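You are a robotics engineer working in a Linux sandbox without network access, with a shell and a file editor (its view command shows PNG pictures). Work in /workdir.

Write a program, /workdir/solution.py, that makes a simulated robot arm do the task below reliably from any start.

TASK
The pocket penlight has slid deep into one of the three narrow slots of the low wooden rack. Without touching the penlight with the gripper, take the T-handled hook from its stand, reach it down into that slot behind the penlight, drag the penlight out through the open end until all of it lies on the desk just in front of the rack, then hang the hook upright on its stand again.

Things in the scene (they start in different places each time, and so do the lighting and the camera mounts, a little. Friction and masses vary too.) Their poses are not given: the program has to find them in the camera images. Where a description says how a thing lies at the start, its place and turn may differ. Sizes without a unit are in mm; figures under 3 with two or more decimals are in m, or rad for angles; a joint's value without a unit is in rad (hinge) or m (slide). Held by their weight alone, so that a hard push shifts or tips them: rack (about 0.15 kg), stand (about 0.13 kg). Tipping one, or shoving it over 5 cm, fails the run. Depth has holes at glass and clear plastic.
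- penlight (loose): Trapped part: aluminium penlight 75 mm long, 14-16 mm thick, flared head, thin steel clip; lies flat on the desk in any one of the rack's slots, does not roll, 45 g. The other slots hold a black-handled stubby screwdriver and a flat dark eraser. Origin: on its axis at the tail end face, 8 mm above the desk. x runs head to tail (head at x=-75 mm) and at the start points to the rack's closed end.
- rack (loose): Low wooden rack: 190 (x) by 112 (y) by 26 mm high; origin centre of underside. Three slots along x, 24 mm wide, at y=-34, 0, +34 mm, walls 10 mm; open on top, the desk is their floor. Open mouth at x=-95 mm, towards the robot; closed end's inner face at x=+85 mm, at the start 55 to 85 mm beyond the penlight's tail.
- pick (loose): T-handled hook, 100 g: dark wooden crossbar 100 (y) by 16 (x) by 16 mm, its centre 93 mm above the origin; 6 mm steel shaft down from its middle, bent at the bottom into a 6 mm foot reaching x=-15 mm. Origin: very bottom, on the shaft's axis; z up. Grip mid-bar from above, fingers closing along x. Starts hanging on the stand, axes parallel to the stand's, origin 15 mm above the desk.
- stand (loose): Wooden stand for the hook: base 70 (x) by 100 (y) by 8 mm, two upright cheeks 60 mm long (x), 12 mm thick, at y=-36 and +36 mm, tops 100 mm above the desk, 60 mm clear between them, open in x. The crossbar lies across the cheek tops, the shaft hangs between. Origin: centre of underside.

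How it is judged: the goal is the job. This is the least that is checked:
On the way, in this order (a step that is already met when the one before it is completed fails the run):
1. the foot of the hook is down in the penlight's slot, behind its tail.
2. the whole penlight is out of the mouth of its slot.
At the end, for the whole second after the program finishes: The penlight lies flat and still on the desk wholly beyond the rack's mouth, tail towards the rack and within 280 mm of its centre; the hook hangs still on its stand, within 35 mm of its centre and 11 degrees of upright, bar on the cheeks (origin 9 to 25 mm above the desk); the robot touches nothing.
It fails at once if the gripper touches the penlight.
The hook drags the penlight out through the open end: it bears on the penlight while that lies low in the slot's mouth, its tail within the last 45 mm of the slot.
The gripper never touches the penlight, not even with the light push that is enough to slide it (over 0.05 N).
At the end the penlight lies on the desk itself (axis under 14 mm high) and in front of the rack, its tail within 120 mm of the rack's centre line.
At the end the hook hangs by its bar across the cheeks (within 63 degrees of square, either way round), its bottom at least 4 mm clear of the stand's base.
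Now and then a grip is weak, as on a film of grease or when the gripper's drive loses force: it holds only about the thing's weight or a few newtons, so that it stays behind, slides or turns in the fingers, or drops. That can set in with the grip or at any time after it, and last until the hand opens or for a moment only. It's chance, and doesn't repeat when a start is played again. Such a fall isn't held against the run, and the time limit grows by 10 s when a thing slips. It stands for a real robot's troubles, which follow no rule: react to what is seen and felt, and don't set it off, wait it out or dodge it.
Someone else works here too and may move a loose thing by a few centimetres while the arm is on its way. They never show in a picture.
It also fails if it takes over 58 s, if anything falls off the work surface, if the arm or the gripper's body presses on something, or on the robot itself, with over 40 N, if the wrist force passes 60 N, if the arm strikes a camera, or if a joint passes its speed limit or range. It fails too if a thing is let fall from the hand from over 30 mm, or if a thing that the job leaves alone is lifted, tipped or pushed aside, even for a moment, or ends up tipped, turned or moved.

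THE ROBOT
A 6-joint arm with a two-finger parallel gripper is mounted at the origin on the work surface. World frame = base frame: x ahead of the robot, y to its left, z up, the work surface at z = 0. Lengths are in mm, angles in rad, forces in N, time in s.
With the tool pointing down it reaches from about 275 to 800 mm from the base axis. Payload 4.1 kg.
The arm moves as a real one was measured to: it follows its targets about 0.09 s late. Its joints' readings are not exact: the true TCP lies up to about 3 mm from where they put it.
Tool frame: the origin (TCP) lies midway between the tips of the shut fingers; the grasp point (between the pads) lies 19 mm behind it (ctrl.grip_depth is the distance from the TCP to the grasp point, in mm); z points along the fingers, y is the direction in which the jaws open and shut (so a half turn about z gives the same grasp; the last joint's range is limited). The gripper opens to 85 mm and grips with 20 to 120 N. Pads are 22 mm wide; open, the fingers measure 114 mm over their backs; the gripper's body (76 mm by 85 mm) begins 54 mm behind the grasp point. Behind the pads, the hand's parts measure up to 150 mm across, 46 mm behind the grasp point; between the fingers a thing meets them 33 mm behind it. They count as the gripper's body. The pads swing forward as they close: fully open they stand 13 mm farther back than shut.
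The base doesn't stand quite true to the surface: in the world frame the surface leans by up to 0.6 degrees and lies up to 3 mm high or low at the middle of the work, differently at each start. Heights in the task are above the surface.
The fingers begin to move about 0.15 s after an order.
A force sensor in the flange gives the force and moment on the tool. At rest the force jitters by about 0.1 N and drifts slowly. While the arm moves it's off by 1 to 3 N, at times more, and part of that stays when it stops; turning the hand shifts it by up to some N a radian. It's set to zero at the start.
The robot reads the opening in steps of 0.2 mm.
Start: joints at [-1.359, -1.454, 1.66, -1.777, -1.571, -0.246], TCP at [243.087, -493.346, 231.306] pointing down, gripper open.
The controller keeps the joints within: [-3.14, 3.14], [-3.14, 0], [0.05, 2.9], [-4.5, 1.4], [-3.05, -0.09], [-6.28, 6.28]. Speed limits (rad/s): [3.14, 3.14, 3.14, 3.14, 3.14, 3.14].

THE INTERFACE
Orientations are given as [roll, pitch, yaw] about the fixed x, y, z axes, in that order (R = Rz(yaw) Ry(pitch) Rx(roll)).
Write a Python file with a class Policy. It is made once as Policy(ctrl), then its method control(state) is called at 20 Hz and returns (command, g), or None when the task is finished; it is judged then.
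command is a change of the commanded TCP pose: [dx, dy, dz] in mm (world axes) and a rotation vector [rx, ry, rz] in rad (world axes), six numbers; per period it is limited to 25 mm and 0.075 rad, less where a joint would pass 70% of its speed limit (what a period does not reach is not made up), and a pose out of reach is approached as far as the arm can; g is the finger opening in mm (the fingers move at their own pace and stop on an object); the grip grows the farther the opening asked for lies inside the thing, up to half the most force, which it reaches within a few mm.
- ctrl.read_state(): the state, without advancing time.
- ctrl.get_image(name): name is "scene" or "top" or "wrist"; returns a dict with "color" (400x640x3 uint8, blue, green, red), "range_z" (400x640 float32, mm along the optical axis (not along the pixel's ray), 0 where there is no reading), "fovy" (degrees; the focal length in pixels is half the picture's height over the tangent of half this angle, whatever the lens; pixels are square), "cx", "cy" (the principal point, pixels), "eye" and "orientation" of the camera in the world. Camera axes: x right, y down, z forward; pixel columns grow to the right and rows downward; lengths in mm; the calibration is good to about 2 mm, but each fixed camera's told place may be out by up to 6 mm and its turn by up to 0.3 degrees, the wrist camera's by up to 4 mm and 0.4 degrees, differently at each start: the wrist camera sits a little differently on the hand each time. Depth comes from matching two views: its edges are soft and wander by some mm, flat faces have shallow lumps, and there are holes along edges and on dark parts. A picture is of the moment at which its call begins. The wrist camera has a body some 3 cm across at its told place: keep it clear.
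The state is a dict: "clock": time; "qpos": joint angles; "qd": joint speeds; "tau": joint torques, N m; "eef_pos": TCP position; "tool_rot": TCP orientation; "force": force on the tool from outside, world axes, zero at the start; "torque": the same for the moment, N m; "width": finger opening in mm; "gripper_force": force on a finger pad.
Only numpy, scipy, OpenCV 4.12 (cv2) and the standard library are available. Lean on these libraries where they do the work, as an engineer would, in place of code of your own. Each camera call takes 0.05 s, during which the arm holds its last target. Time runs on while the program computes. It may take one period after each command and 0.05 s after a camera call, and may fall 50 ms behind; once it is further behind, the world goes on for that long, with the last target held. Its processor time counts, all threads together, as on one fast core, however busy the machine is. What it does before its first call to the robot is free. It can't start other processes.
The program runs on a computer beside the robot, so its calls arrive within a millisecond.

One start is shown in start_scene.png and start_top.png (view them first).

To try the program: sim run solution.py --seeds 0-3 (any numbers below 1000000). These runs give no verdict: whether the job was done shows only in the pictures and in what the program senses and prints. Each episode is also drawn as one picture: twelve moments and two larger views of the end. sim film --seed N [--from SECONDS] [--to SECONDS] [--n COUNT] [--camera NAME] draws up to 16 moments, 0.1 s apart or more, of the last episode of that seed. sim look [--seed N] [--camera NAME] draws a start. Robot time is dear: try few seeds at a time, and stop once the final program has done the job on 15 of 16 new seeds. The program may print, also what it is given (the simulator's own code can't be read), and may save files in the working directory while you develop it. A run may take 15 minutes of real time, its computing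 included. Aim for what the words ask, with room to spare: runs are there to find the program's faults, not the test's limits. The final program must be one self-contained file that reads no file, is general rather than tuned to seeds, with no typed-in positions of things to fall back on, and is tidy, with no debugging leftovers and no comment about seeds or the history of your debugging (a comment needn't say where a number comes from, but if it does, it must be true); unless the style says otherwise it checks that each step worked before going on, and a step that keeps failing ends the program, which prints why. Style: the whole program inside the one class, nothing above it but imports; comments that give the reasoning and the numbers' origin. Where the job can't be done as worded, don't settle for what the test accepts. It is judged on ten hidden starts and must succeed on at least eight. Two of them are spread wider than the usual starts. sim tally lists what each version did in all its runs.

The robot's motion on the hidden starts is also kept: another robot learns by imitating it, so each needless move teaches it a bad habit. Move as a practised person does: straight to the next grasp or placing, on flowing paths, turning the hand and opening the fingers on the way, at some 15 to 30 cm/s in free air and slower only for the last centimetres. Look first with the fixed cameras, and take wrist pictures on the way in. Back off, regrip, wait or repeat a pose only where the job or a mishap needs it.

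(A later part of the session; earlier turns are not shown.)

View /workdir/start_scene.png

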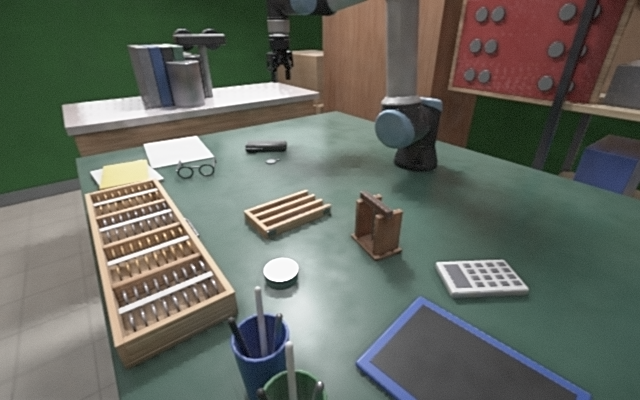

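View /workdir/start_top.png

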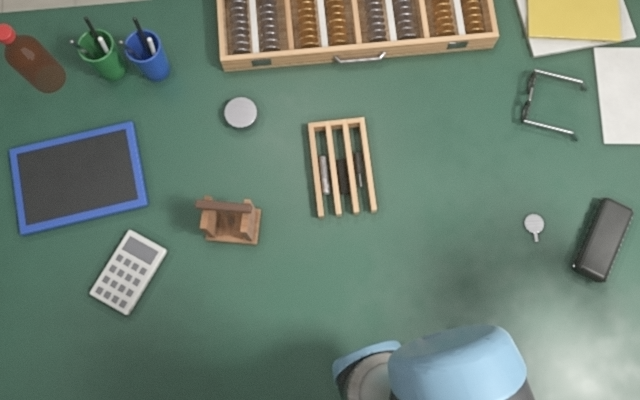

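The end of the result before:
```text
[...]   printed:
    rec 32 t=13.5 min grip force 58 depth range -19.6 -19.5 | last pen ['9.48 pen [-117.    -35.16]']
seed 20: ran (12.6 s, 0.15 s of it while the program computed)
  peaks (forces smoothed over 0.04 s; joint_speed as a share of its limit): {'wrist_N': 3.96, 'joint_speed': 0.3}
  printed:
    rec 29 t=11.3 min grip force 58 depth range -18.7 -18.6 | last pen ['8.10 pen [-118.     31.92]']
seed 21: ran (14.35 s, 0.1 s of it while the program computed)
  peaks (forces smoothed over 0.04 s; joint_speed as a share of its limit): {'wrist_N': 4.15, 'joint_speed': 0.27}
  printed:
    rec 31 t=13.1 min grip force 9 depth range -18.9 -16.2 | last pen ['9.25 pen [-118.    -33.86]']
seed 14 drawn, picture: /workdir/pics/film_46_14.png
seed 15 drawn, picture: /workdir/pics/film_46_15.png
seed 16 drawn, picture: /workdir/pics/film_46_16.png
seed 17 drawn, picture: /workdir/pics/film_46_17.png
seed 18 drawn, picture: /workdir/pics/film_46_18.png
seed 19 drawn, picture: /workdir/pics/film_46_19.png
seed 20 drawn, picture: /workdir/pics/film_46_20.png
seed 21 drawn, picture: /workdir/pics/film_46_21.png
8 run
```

```bash
cd /workdir; cat rec/r028.txt; python3 - <<'E'
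import pickle,numpy as np,cv2
np.set_printoptions(suppress=True,precision=1,linewidth=200)
log,_=pickle.load(open('rec/r028.pkl','rb'))
for a,b in zip(log,log[1:]):
    if np.linalg.norm(b[0]['force']-a[0]['force'])>4.5:print(b[0]['clock'],b[0]['eef_pos'],b[0]['force'],b[0]['width'])
log,_=pickle.load(open('rec/r031.pkl','rb'))
print([(round(l[0]['clock'],2),round(l[0]['gripper_force']),round(l[0]['eef_pos'][2])) for l in log if l[3] and l[0]['gripper_force']<50])
img=np.full((900,1600,3),255,'u1')
for j,k in enumerate((25,29,27)):
    log,_=pickle.load(open('rec/r%03d.pkl'%k,'rb'));t=np.array([l[0]['clock'] for l in log]);p=np.array([l[0]['eef_pos'] for l in log])
    v=np.linalg.norm(np.diff(p,axis=0),axis=1)/np.diff(t)
    for y,c in((v*.8,(255,0,0)),(p[1:,2],(0,150,0)),(np.array([l[0]['width'] for l in log])[1:],(0,0,255))):
        cv2.polylines(img,[np.c_[t[1:]*105,290+300*j-y].astype('i4')],False,c,1,cv2.LINE_AA)
    cv2.line(img,(0,290+300*j),(1600,290+300*j),(0,0,0))
cv2.imwrite('b.png',img)
ims=[cv2.imread('pics/film_46_%d.png'%s)[675:] for s in range(14,22)]
cv2.imwrite('a.png',cv2.resize(np.vstack([np.hstack(ims[i:i+2]) for i in range(0,8,2)]),None,fx=.8,fy=.8,interpolation=cv2.INTER_AREA))
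E
```

View /workdir/a.png

View /workdir/b.png

```text
0.05 locate 104 top [521.24 187.22  10.78] desk -2.0 75ms
0.15 locate 26 top [ 627.39 -103.3   -12.77] desk -4.9 131ms
0.15 pen [ 11.5 -34. ]
3.10 locate 116  None desk 0.0 10ms
3.10 locate 116  None desk 0.0 16ms
3.30 locate 116  [526.44 190.1   11.91] desk 1.5 9ms
3.30 locate 100  [528.64 184.9   11.96] desk 1.5 9ms
3.65 locate 116  [526.55 190.08  12.19] desk 1.2 12ms
3.65 locate 100  [528.5  185.16  12.14] desk 1.2 13ms
4.45 hold (array([-4.3 ,  0.  , 73.61]), 'tilt 2.4 depth -19.3')
4.85 hold (array([-4.85,  0.  , 73.38]), 'tilt 2.8 depth -19.5')
6.50 hold (array([-3.95,  0.  , 73.76]), 'tilt 2.2 depth -19.2')
6.50 locate 26  [ 633.82 -107.95  -12.68] desk -1.1 26ms
6.50 pen [ 11.  -30.7]
6.70 hold (array([-4.57,  0.  , 73.6 ]), 'tilt 2.6 depth -19.3')
6.70 locate 26  [ 633.33 -108.98  -12.63] desk -0.7 20ms
6.70 pen [ 11.   -31.07]
6.90 hold (array([-4.83,  0.  , 73.46]), 'tilt 2.8 depth -19.4')
6.90 locate 26  [ 633.28 -109.61  -12.66] desk -0.5 21ms
6.90 pen [ 10.   -30.77]
7.30 hold (array([-4.45,  0.  , 73.62]), 'tilt 2.5 depth -19.3')
7.90 hold (array([-4.62,  0.  , 73.6 ]), 'tilt 2.5 depth -19.3')
7.90 locate 26  [ 632.89 -109.95  -12.63] desk -0.4 23ms
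7.90 pen [ 10.   -30.95]
8.30 hold (array([-4.23,  0.  , 73.66]), 'tilt 2.4 depth -19.3')
8.30 locate 26  [ 632.27 -109.72  -12.64] desk -0.4 21ms
8.30 pen [-25.   -30.34]
8.70 hold (array([-3.84,  0.  , 73.81]), 'tilt 2.1 depth -19.1')
8.70 locate 26  [ 631.89 -109.21  -12.96] desk -0.3 28ms
8.70 pen [-79.   -31.13]
9.20 hold (array([-2.89,  0.  , 74.02]), 'tilt 1.6 depth -18.9')
9.20 locate 26  [ 631.64 -109.25  -12.89] desk -0.1 24ms
9.20 pen [-112.    -29.52]
10.20 locate 100 top [522.64 188.19  12.26] desk -6.6 12ms
10.60 locate 100 top [522.47 187.76  12.43] desk -6.6 8ms
10.95 hold (array([-4.25,  0.  , 73.63]), 'tilt 2.3 depth -19.3')
10.95 locate 100  [526.76 184.05  12.29] desk 1.9 11ms
11.35 hold (array([-4.19,  0.  , 73.63]), 'tilt 2.3 depth -19.3')
11.35 locate 100  [528.07 185.3   11.91] desk 1.4 12ms
11.75 hold (array([-4.48,  0.  , 73.62]), 'tilt 2.5 depth -19.3')
12.95 locate 100  [528.51 184.89  12.22] desk 1.3 8ms
13.05 locate 116  [533.61 185.57  11.71] desk 1.4 10ms
4.35 [526.6 190.1  90.6] [-2.8 -0.2  8.4] 14.96
4.4 [526.7 190.1  90.7] [0.  0.1 2.3] 14.96
12.0 [528.3 184.1  91.9] [-2.1 -1.5  7.5] 14.96
12.25 [528.6 184.1  92. ] [-0.7 -0.7  0.7] 20.91
[(5.3, 45, 121), (5.35, 9, 121)]
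```

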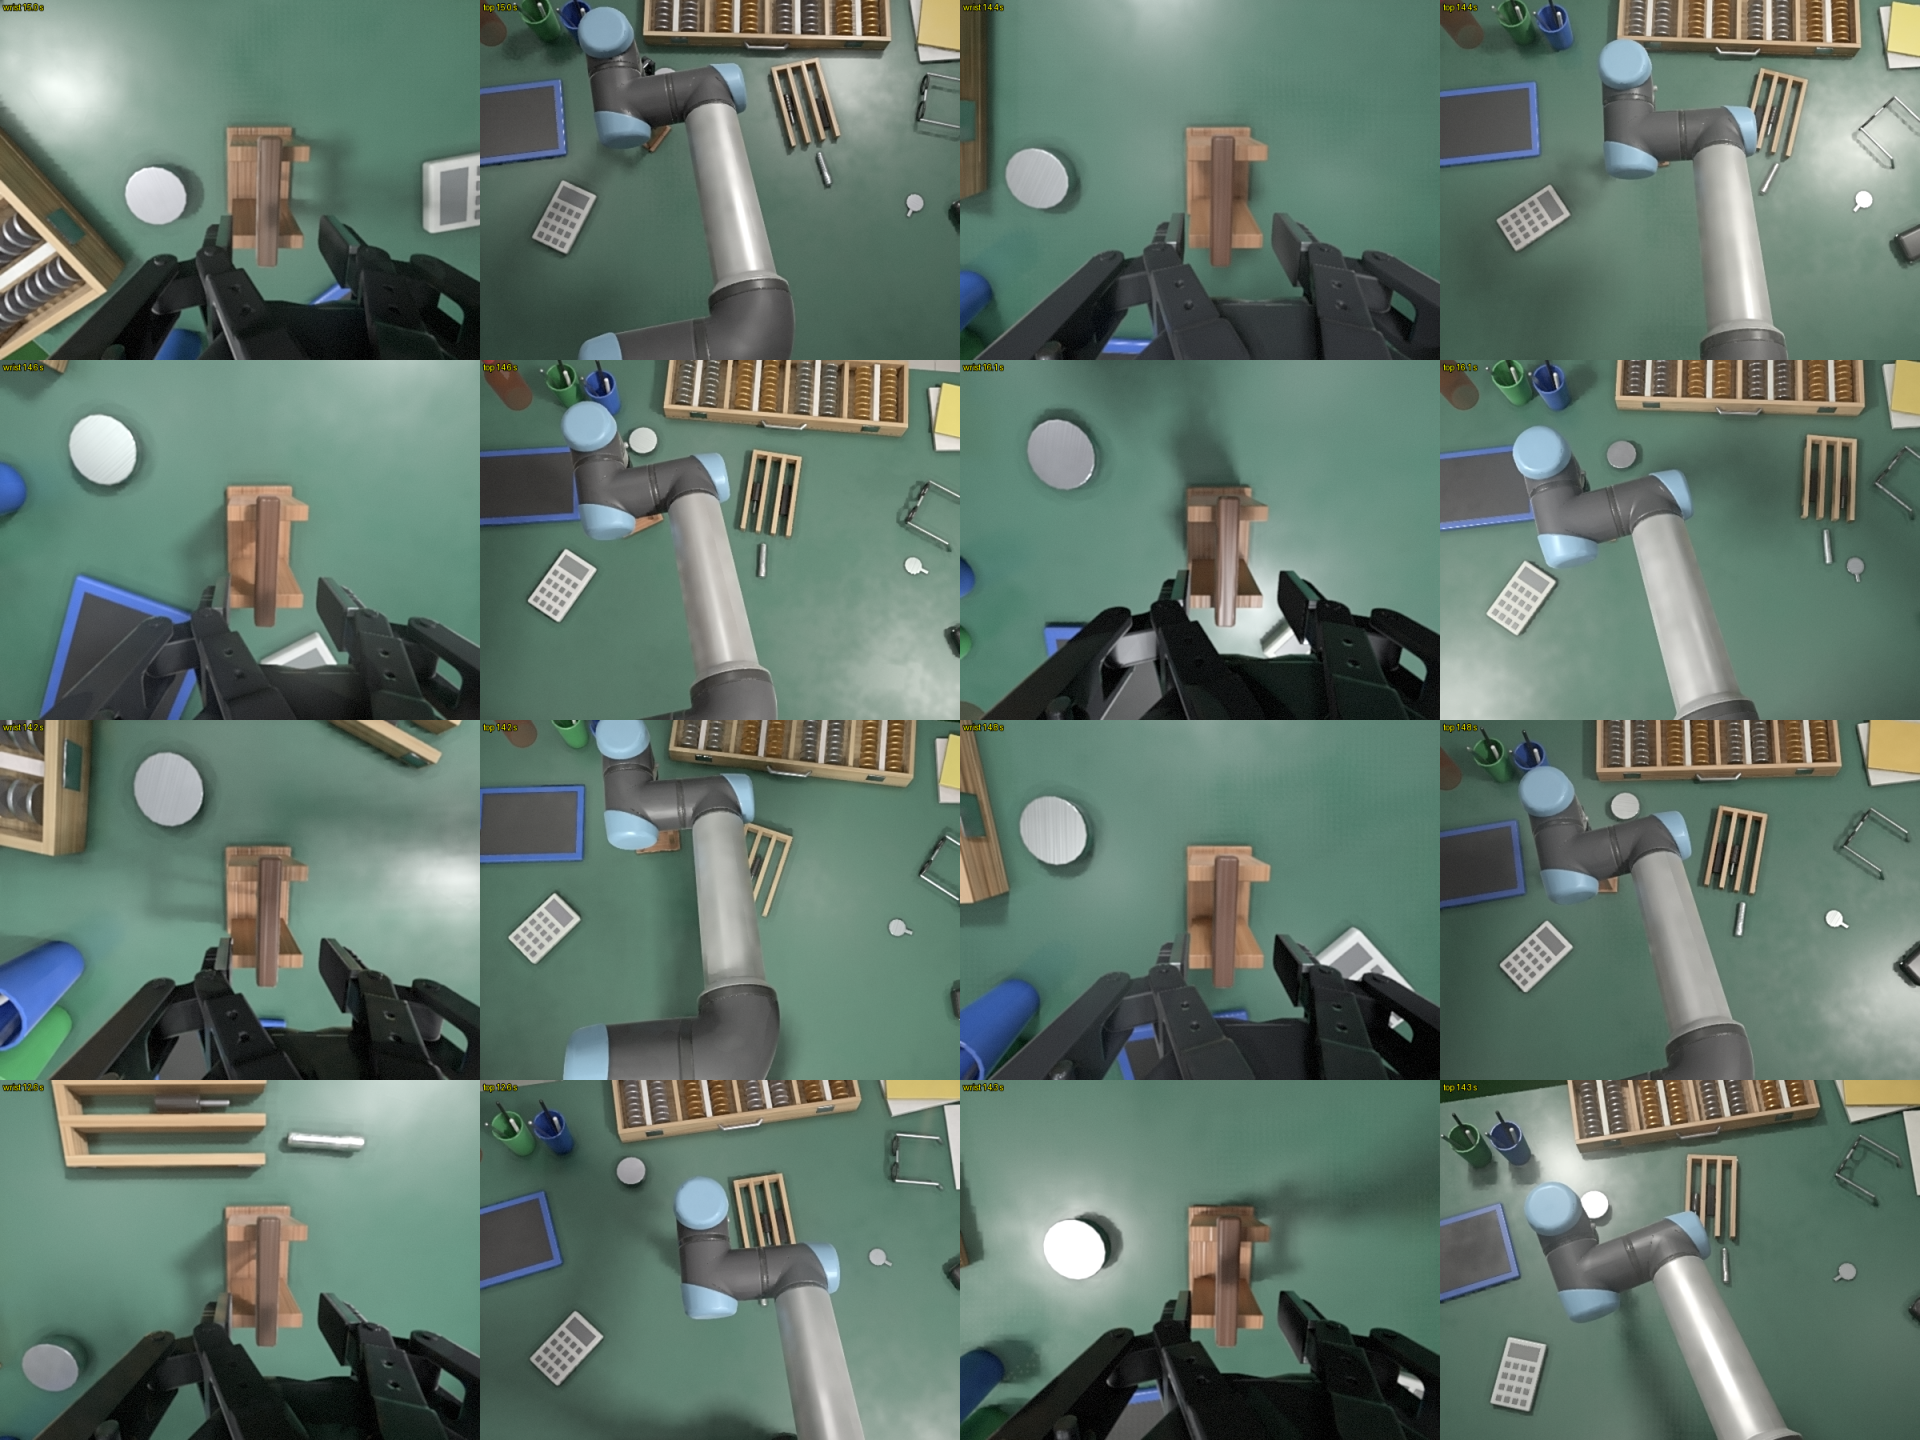

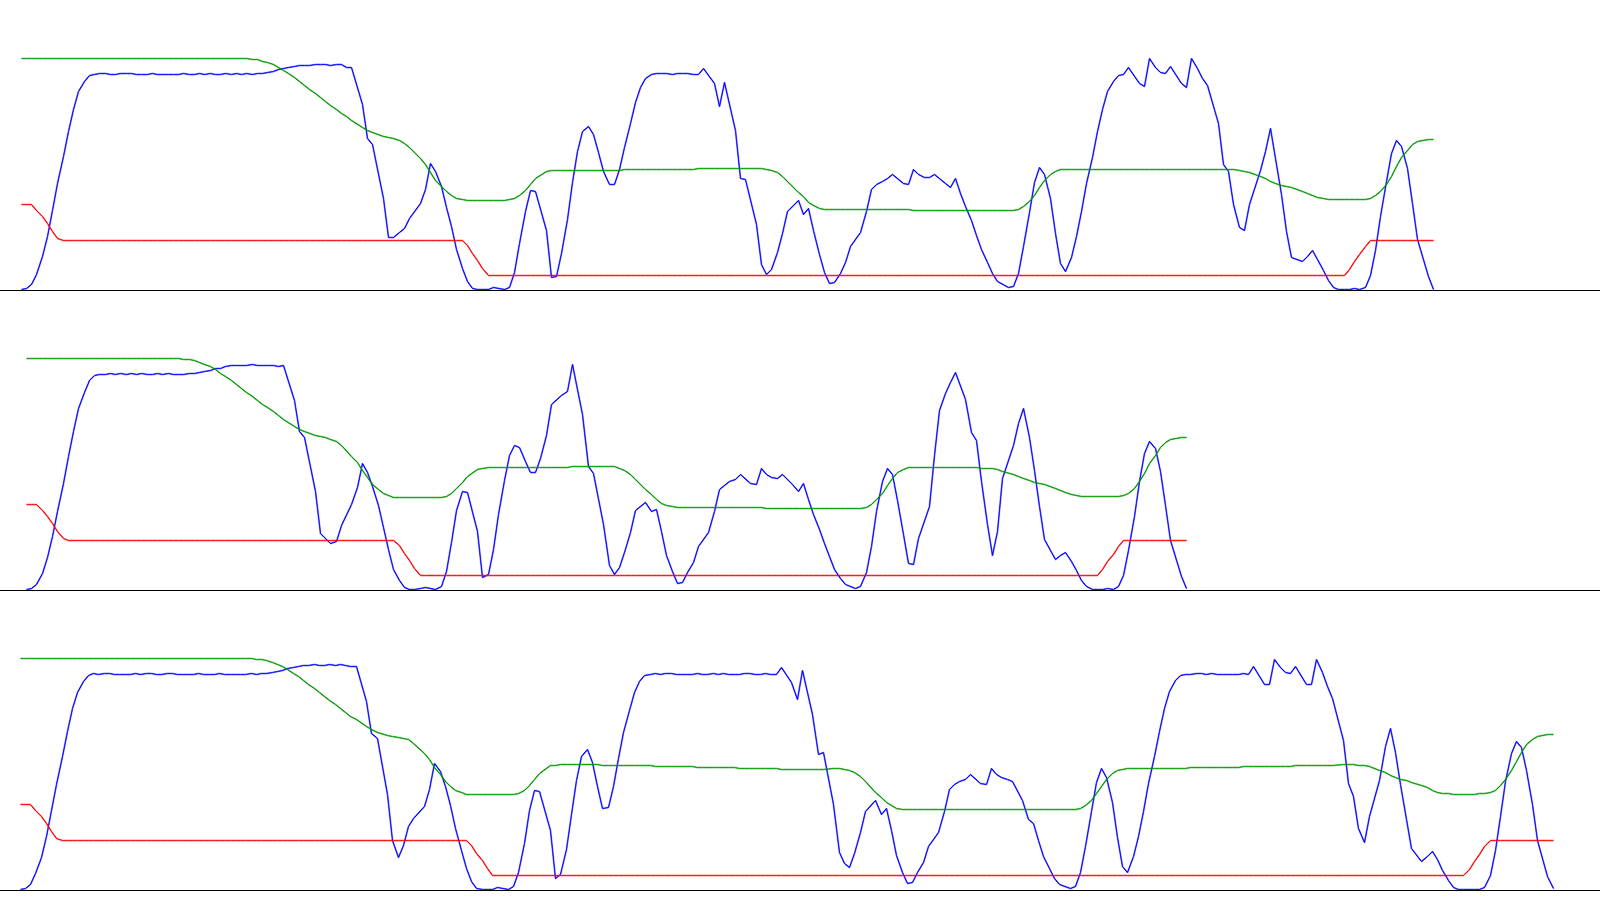

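```bash
cd /workdir; grep -h -m1 hold rec/r0*.txt | sed 's/.*array//' | tr '\n' ' '; cat > t7.py <<'E'
exec(open('t1.py').read().split('for k in')[0])
o=[]
for k in (28,25,26):
    log,ims=pickle.load(open('rec/r%03d.pkl'%k,'rb'));p=Policy(c);row=[]
    W=[i for i in ims if i[0]=='wrist' and i[1]['width']<17]
    for n,c.st,c.im in (W[0],W[8]):
        v=p.view(n);P=((v.rays*v.depth[...,None])@v.turn.T+v.eye-v.tcp)@v.hand
        z=cv2.applyColorMap(np.clip(np.nan_to_num((P[...,2]+31)*30),0,255).astype('u1'),cv2.COLORMAP_TURBO)
        z[abs(abs(P[...,1])-4)<.15]=255
        row+=[cv2.resize(a[150:360,310:430],None,fx=2.5,fy=2.5,interpolation=0) for a in (v.colour,z)]
        s=(abs(P[...,1])<4)&(P[...,2]>-40)&(P[...,2]<0);print(k,[round(float(np.median(P[s&(abs(P[...,0]-x)<2.5)][:,2])),1) for x in range(-5,50,5)])
    o.append(np.hstack(row))
cv2.imwrite('a.png',np.vstack(o))
E
python3 t7.py
```

View /workdir/a.png

```text
([-2.56,  0.  , 73.86]), 'tilt 0.7 depth -19.1') ([-2.83,  0.  , 74.58]), 'tilt 0.6 depth -18.4') ([-1.85,  0.  , 74.37]), 'tilt 0.4 depth -18.6') ([-2.39,  0.  , 73.94]), 'tilt 0.7 depth -19.0') ([-1.23,  0.  , 73.88]), 'tilt 0.7 depth -19.1') ([-1.88,  0.  , 74.13]), 'tilt 1.0 depth -18.9') ([-1.1 ,  0.  , 73.78]), 'tilt 0.7 depth -19.2') ([-0.72,  0.  , 74.29]), 'tilt 0.2 depth -18.7') ([-1.3 ,  0.  , 73.83]), 'tilt 0.8 depth -19.2') ([-1.19,  0.  , 73.75]), 'tilt 0.8 depth -19.2') ([-1.88,  0.  , 74.07]), 'tilt 1.1 depth -18.9') ([-1.57,  0.  , 74.25]), 'tilt 0.3 depth -18.7') ([-1.41,  0.  , 74.27]), 'tilt 0.3 depth -18.7') ([-1.36,  0.  , 73.85]), 'tilt 0.7 depth -19.1') ([-1.18,  0.  , 73.74]), 'tilt 0.8 depth -19.3') ([-1.28,  0.  , 74.24]), 'tilt 0.6 depth -18.8') ([-0.21,  0.  , 73.82]), 'tilt 0.2 depth -19.2') ([-0.95,  0.  , 74.03]), 'tilt 0.4 depth -19.0') ([-0.25,  0.  , 73.98]), 'tilt -0.1 depth -19.0') ([-0.29,  0.  , 74.03]), 'tilt 0.2 depth -19.0') ([-1.59,  0.  , 74.28]), 'tilt 0.8 depth -18.7') ([-1.04,  0.  , 74.94]), 'tilt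 0.1 depth -18.1') ([-1.09,  0.  , 74.26]), 'tilt 0.4 depth -18.7') ([-0.76,  0.  , 73.94]), 'tilt 0.2 depth -19.1') ([-0.37,  0.  , 74.23]), 'tilt 0.1 depth -18.8') ([-1.8 ,  0.  , 74.16]), 'tilt 0.8 depth -18.8') ([-4.3 ,  0.  , 73.61]), 'tilt 2.4 depth -19.3') ([-0.42,  0.  , 74.34]), 'tilt 0.2 depth -18.7') ([-0.55,  0.  , 74.22]), 'tilt 0.2 depth -18.8') ([-0.45,  0.  , 74.1 ]), 'tilt -0.1 depth -18.9') ([-0.76,  0.  , 73.5 ]), 'tilt 0.3 depth -19.5') 28 [-27.1, -27.1, -27.2, -27.1, -26.4, -26.3, -26.3, -26.0, -26.0, -26.0, -25.9]
28 [-27.0, -27.1, -27.1, -26.9, -26.3, -26.3, -26.2, -26.0, -26.0, -25.9, -25.8]
25 [-27.0, -27.1, -27.0, -26.9, -26.9, -27.0, -27.0, -26.9, -27.0, -27.0, -26.8]
25 [-27.0, -27.0, -27.0, -27.0, -27.0, -27.0, -27.0, -27.0, -26.9, -27.0, -26.8]
26 [-26.7, -26.7, -26.7, -26.8, -26.7, -26.7, -26.7, -26.7, -26.8, -26.8, -26.7]
26 [-26.8, -26.8, -26.8, -26.8, -26.9, -26.8, -26.8, -26.8, -26.7, -26.8, -26.7]
```

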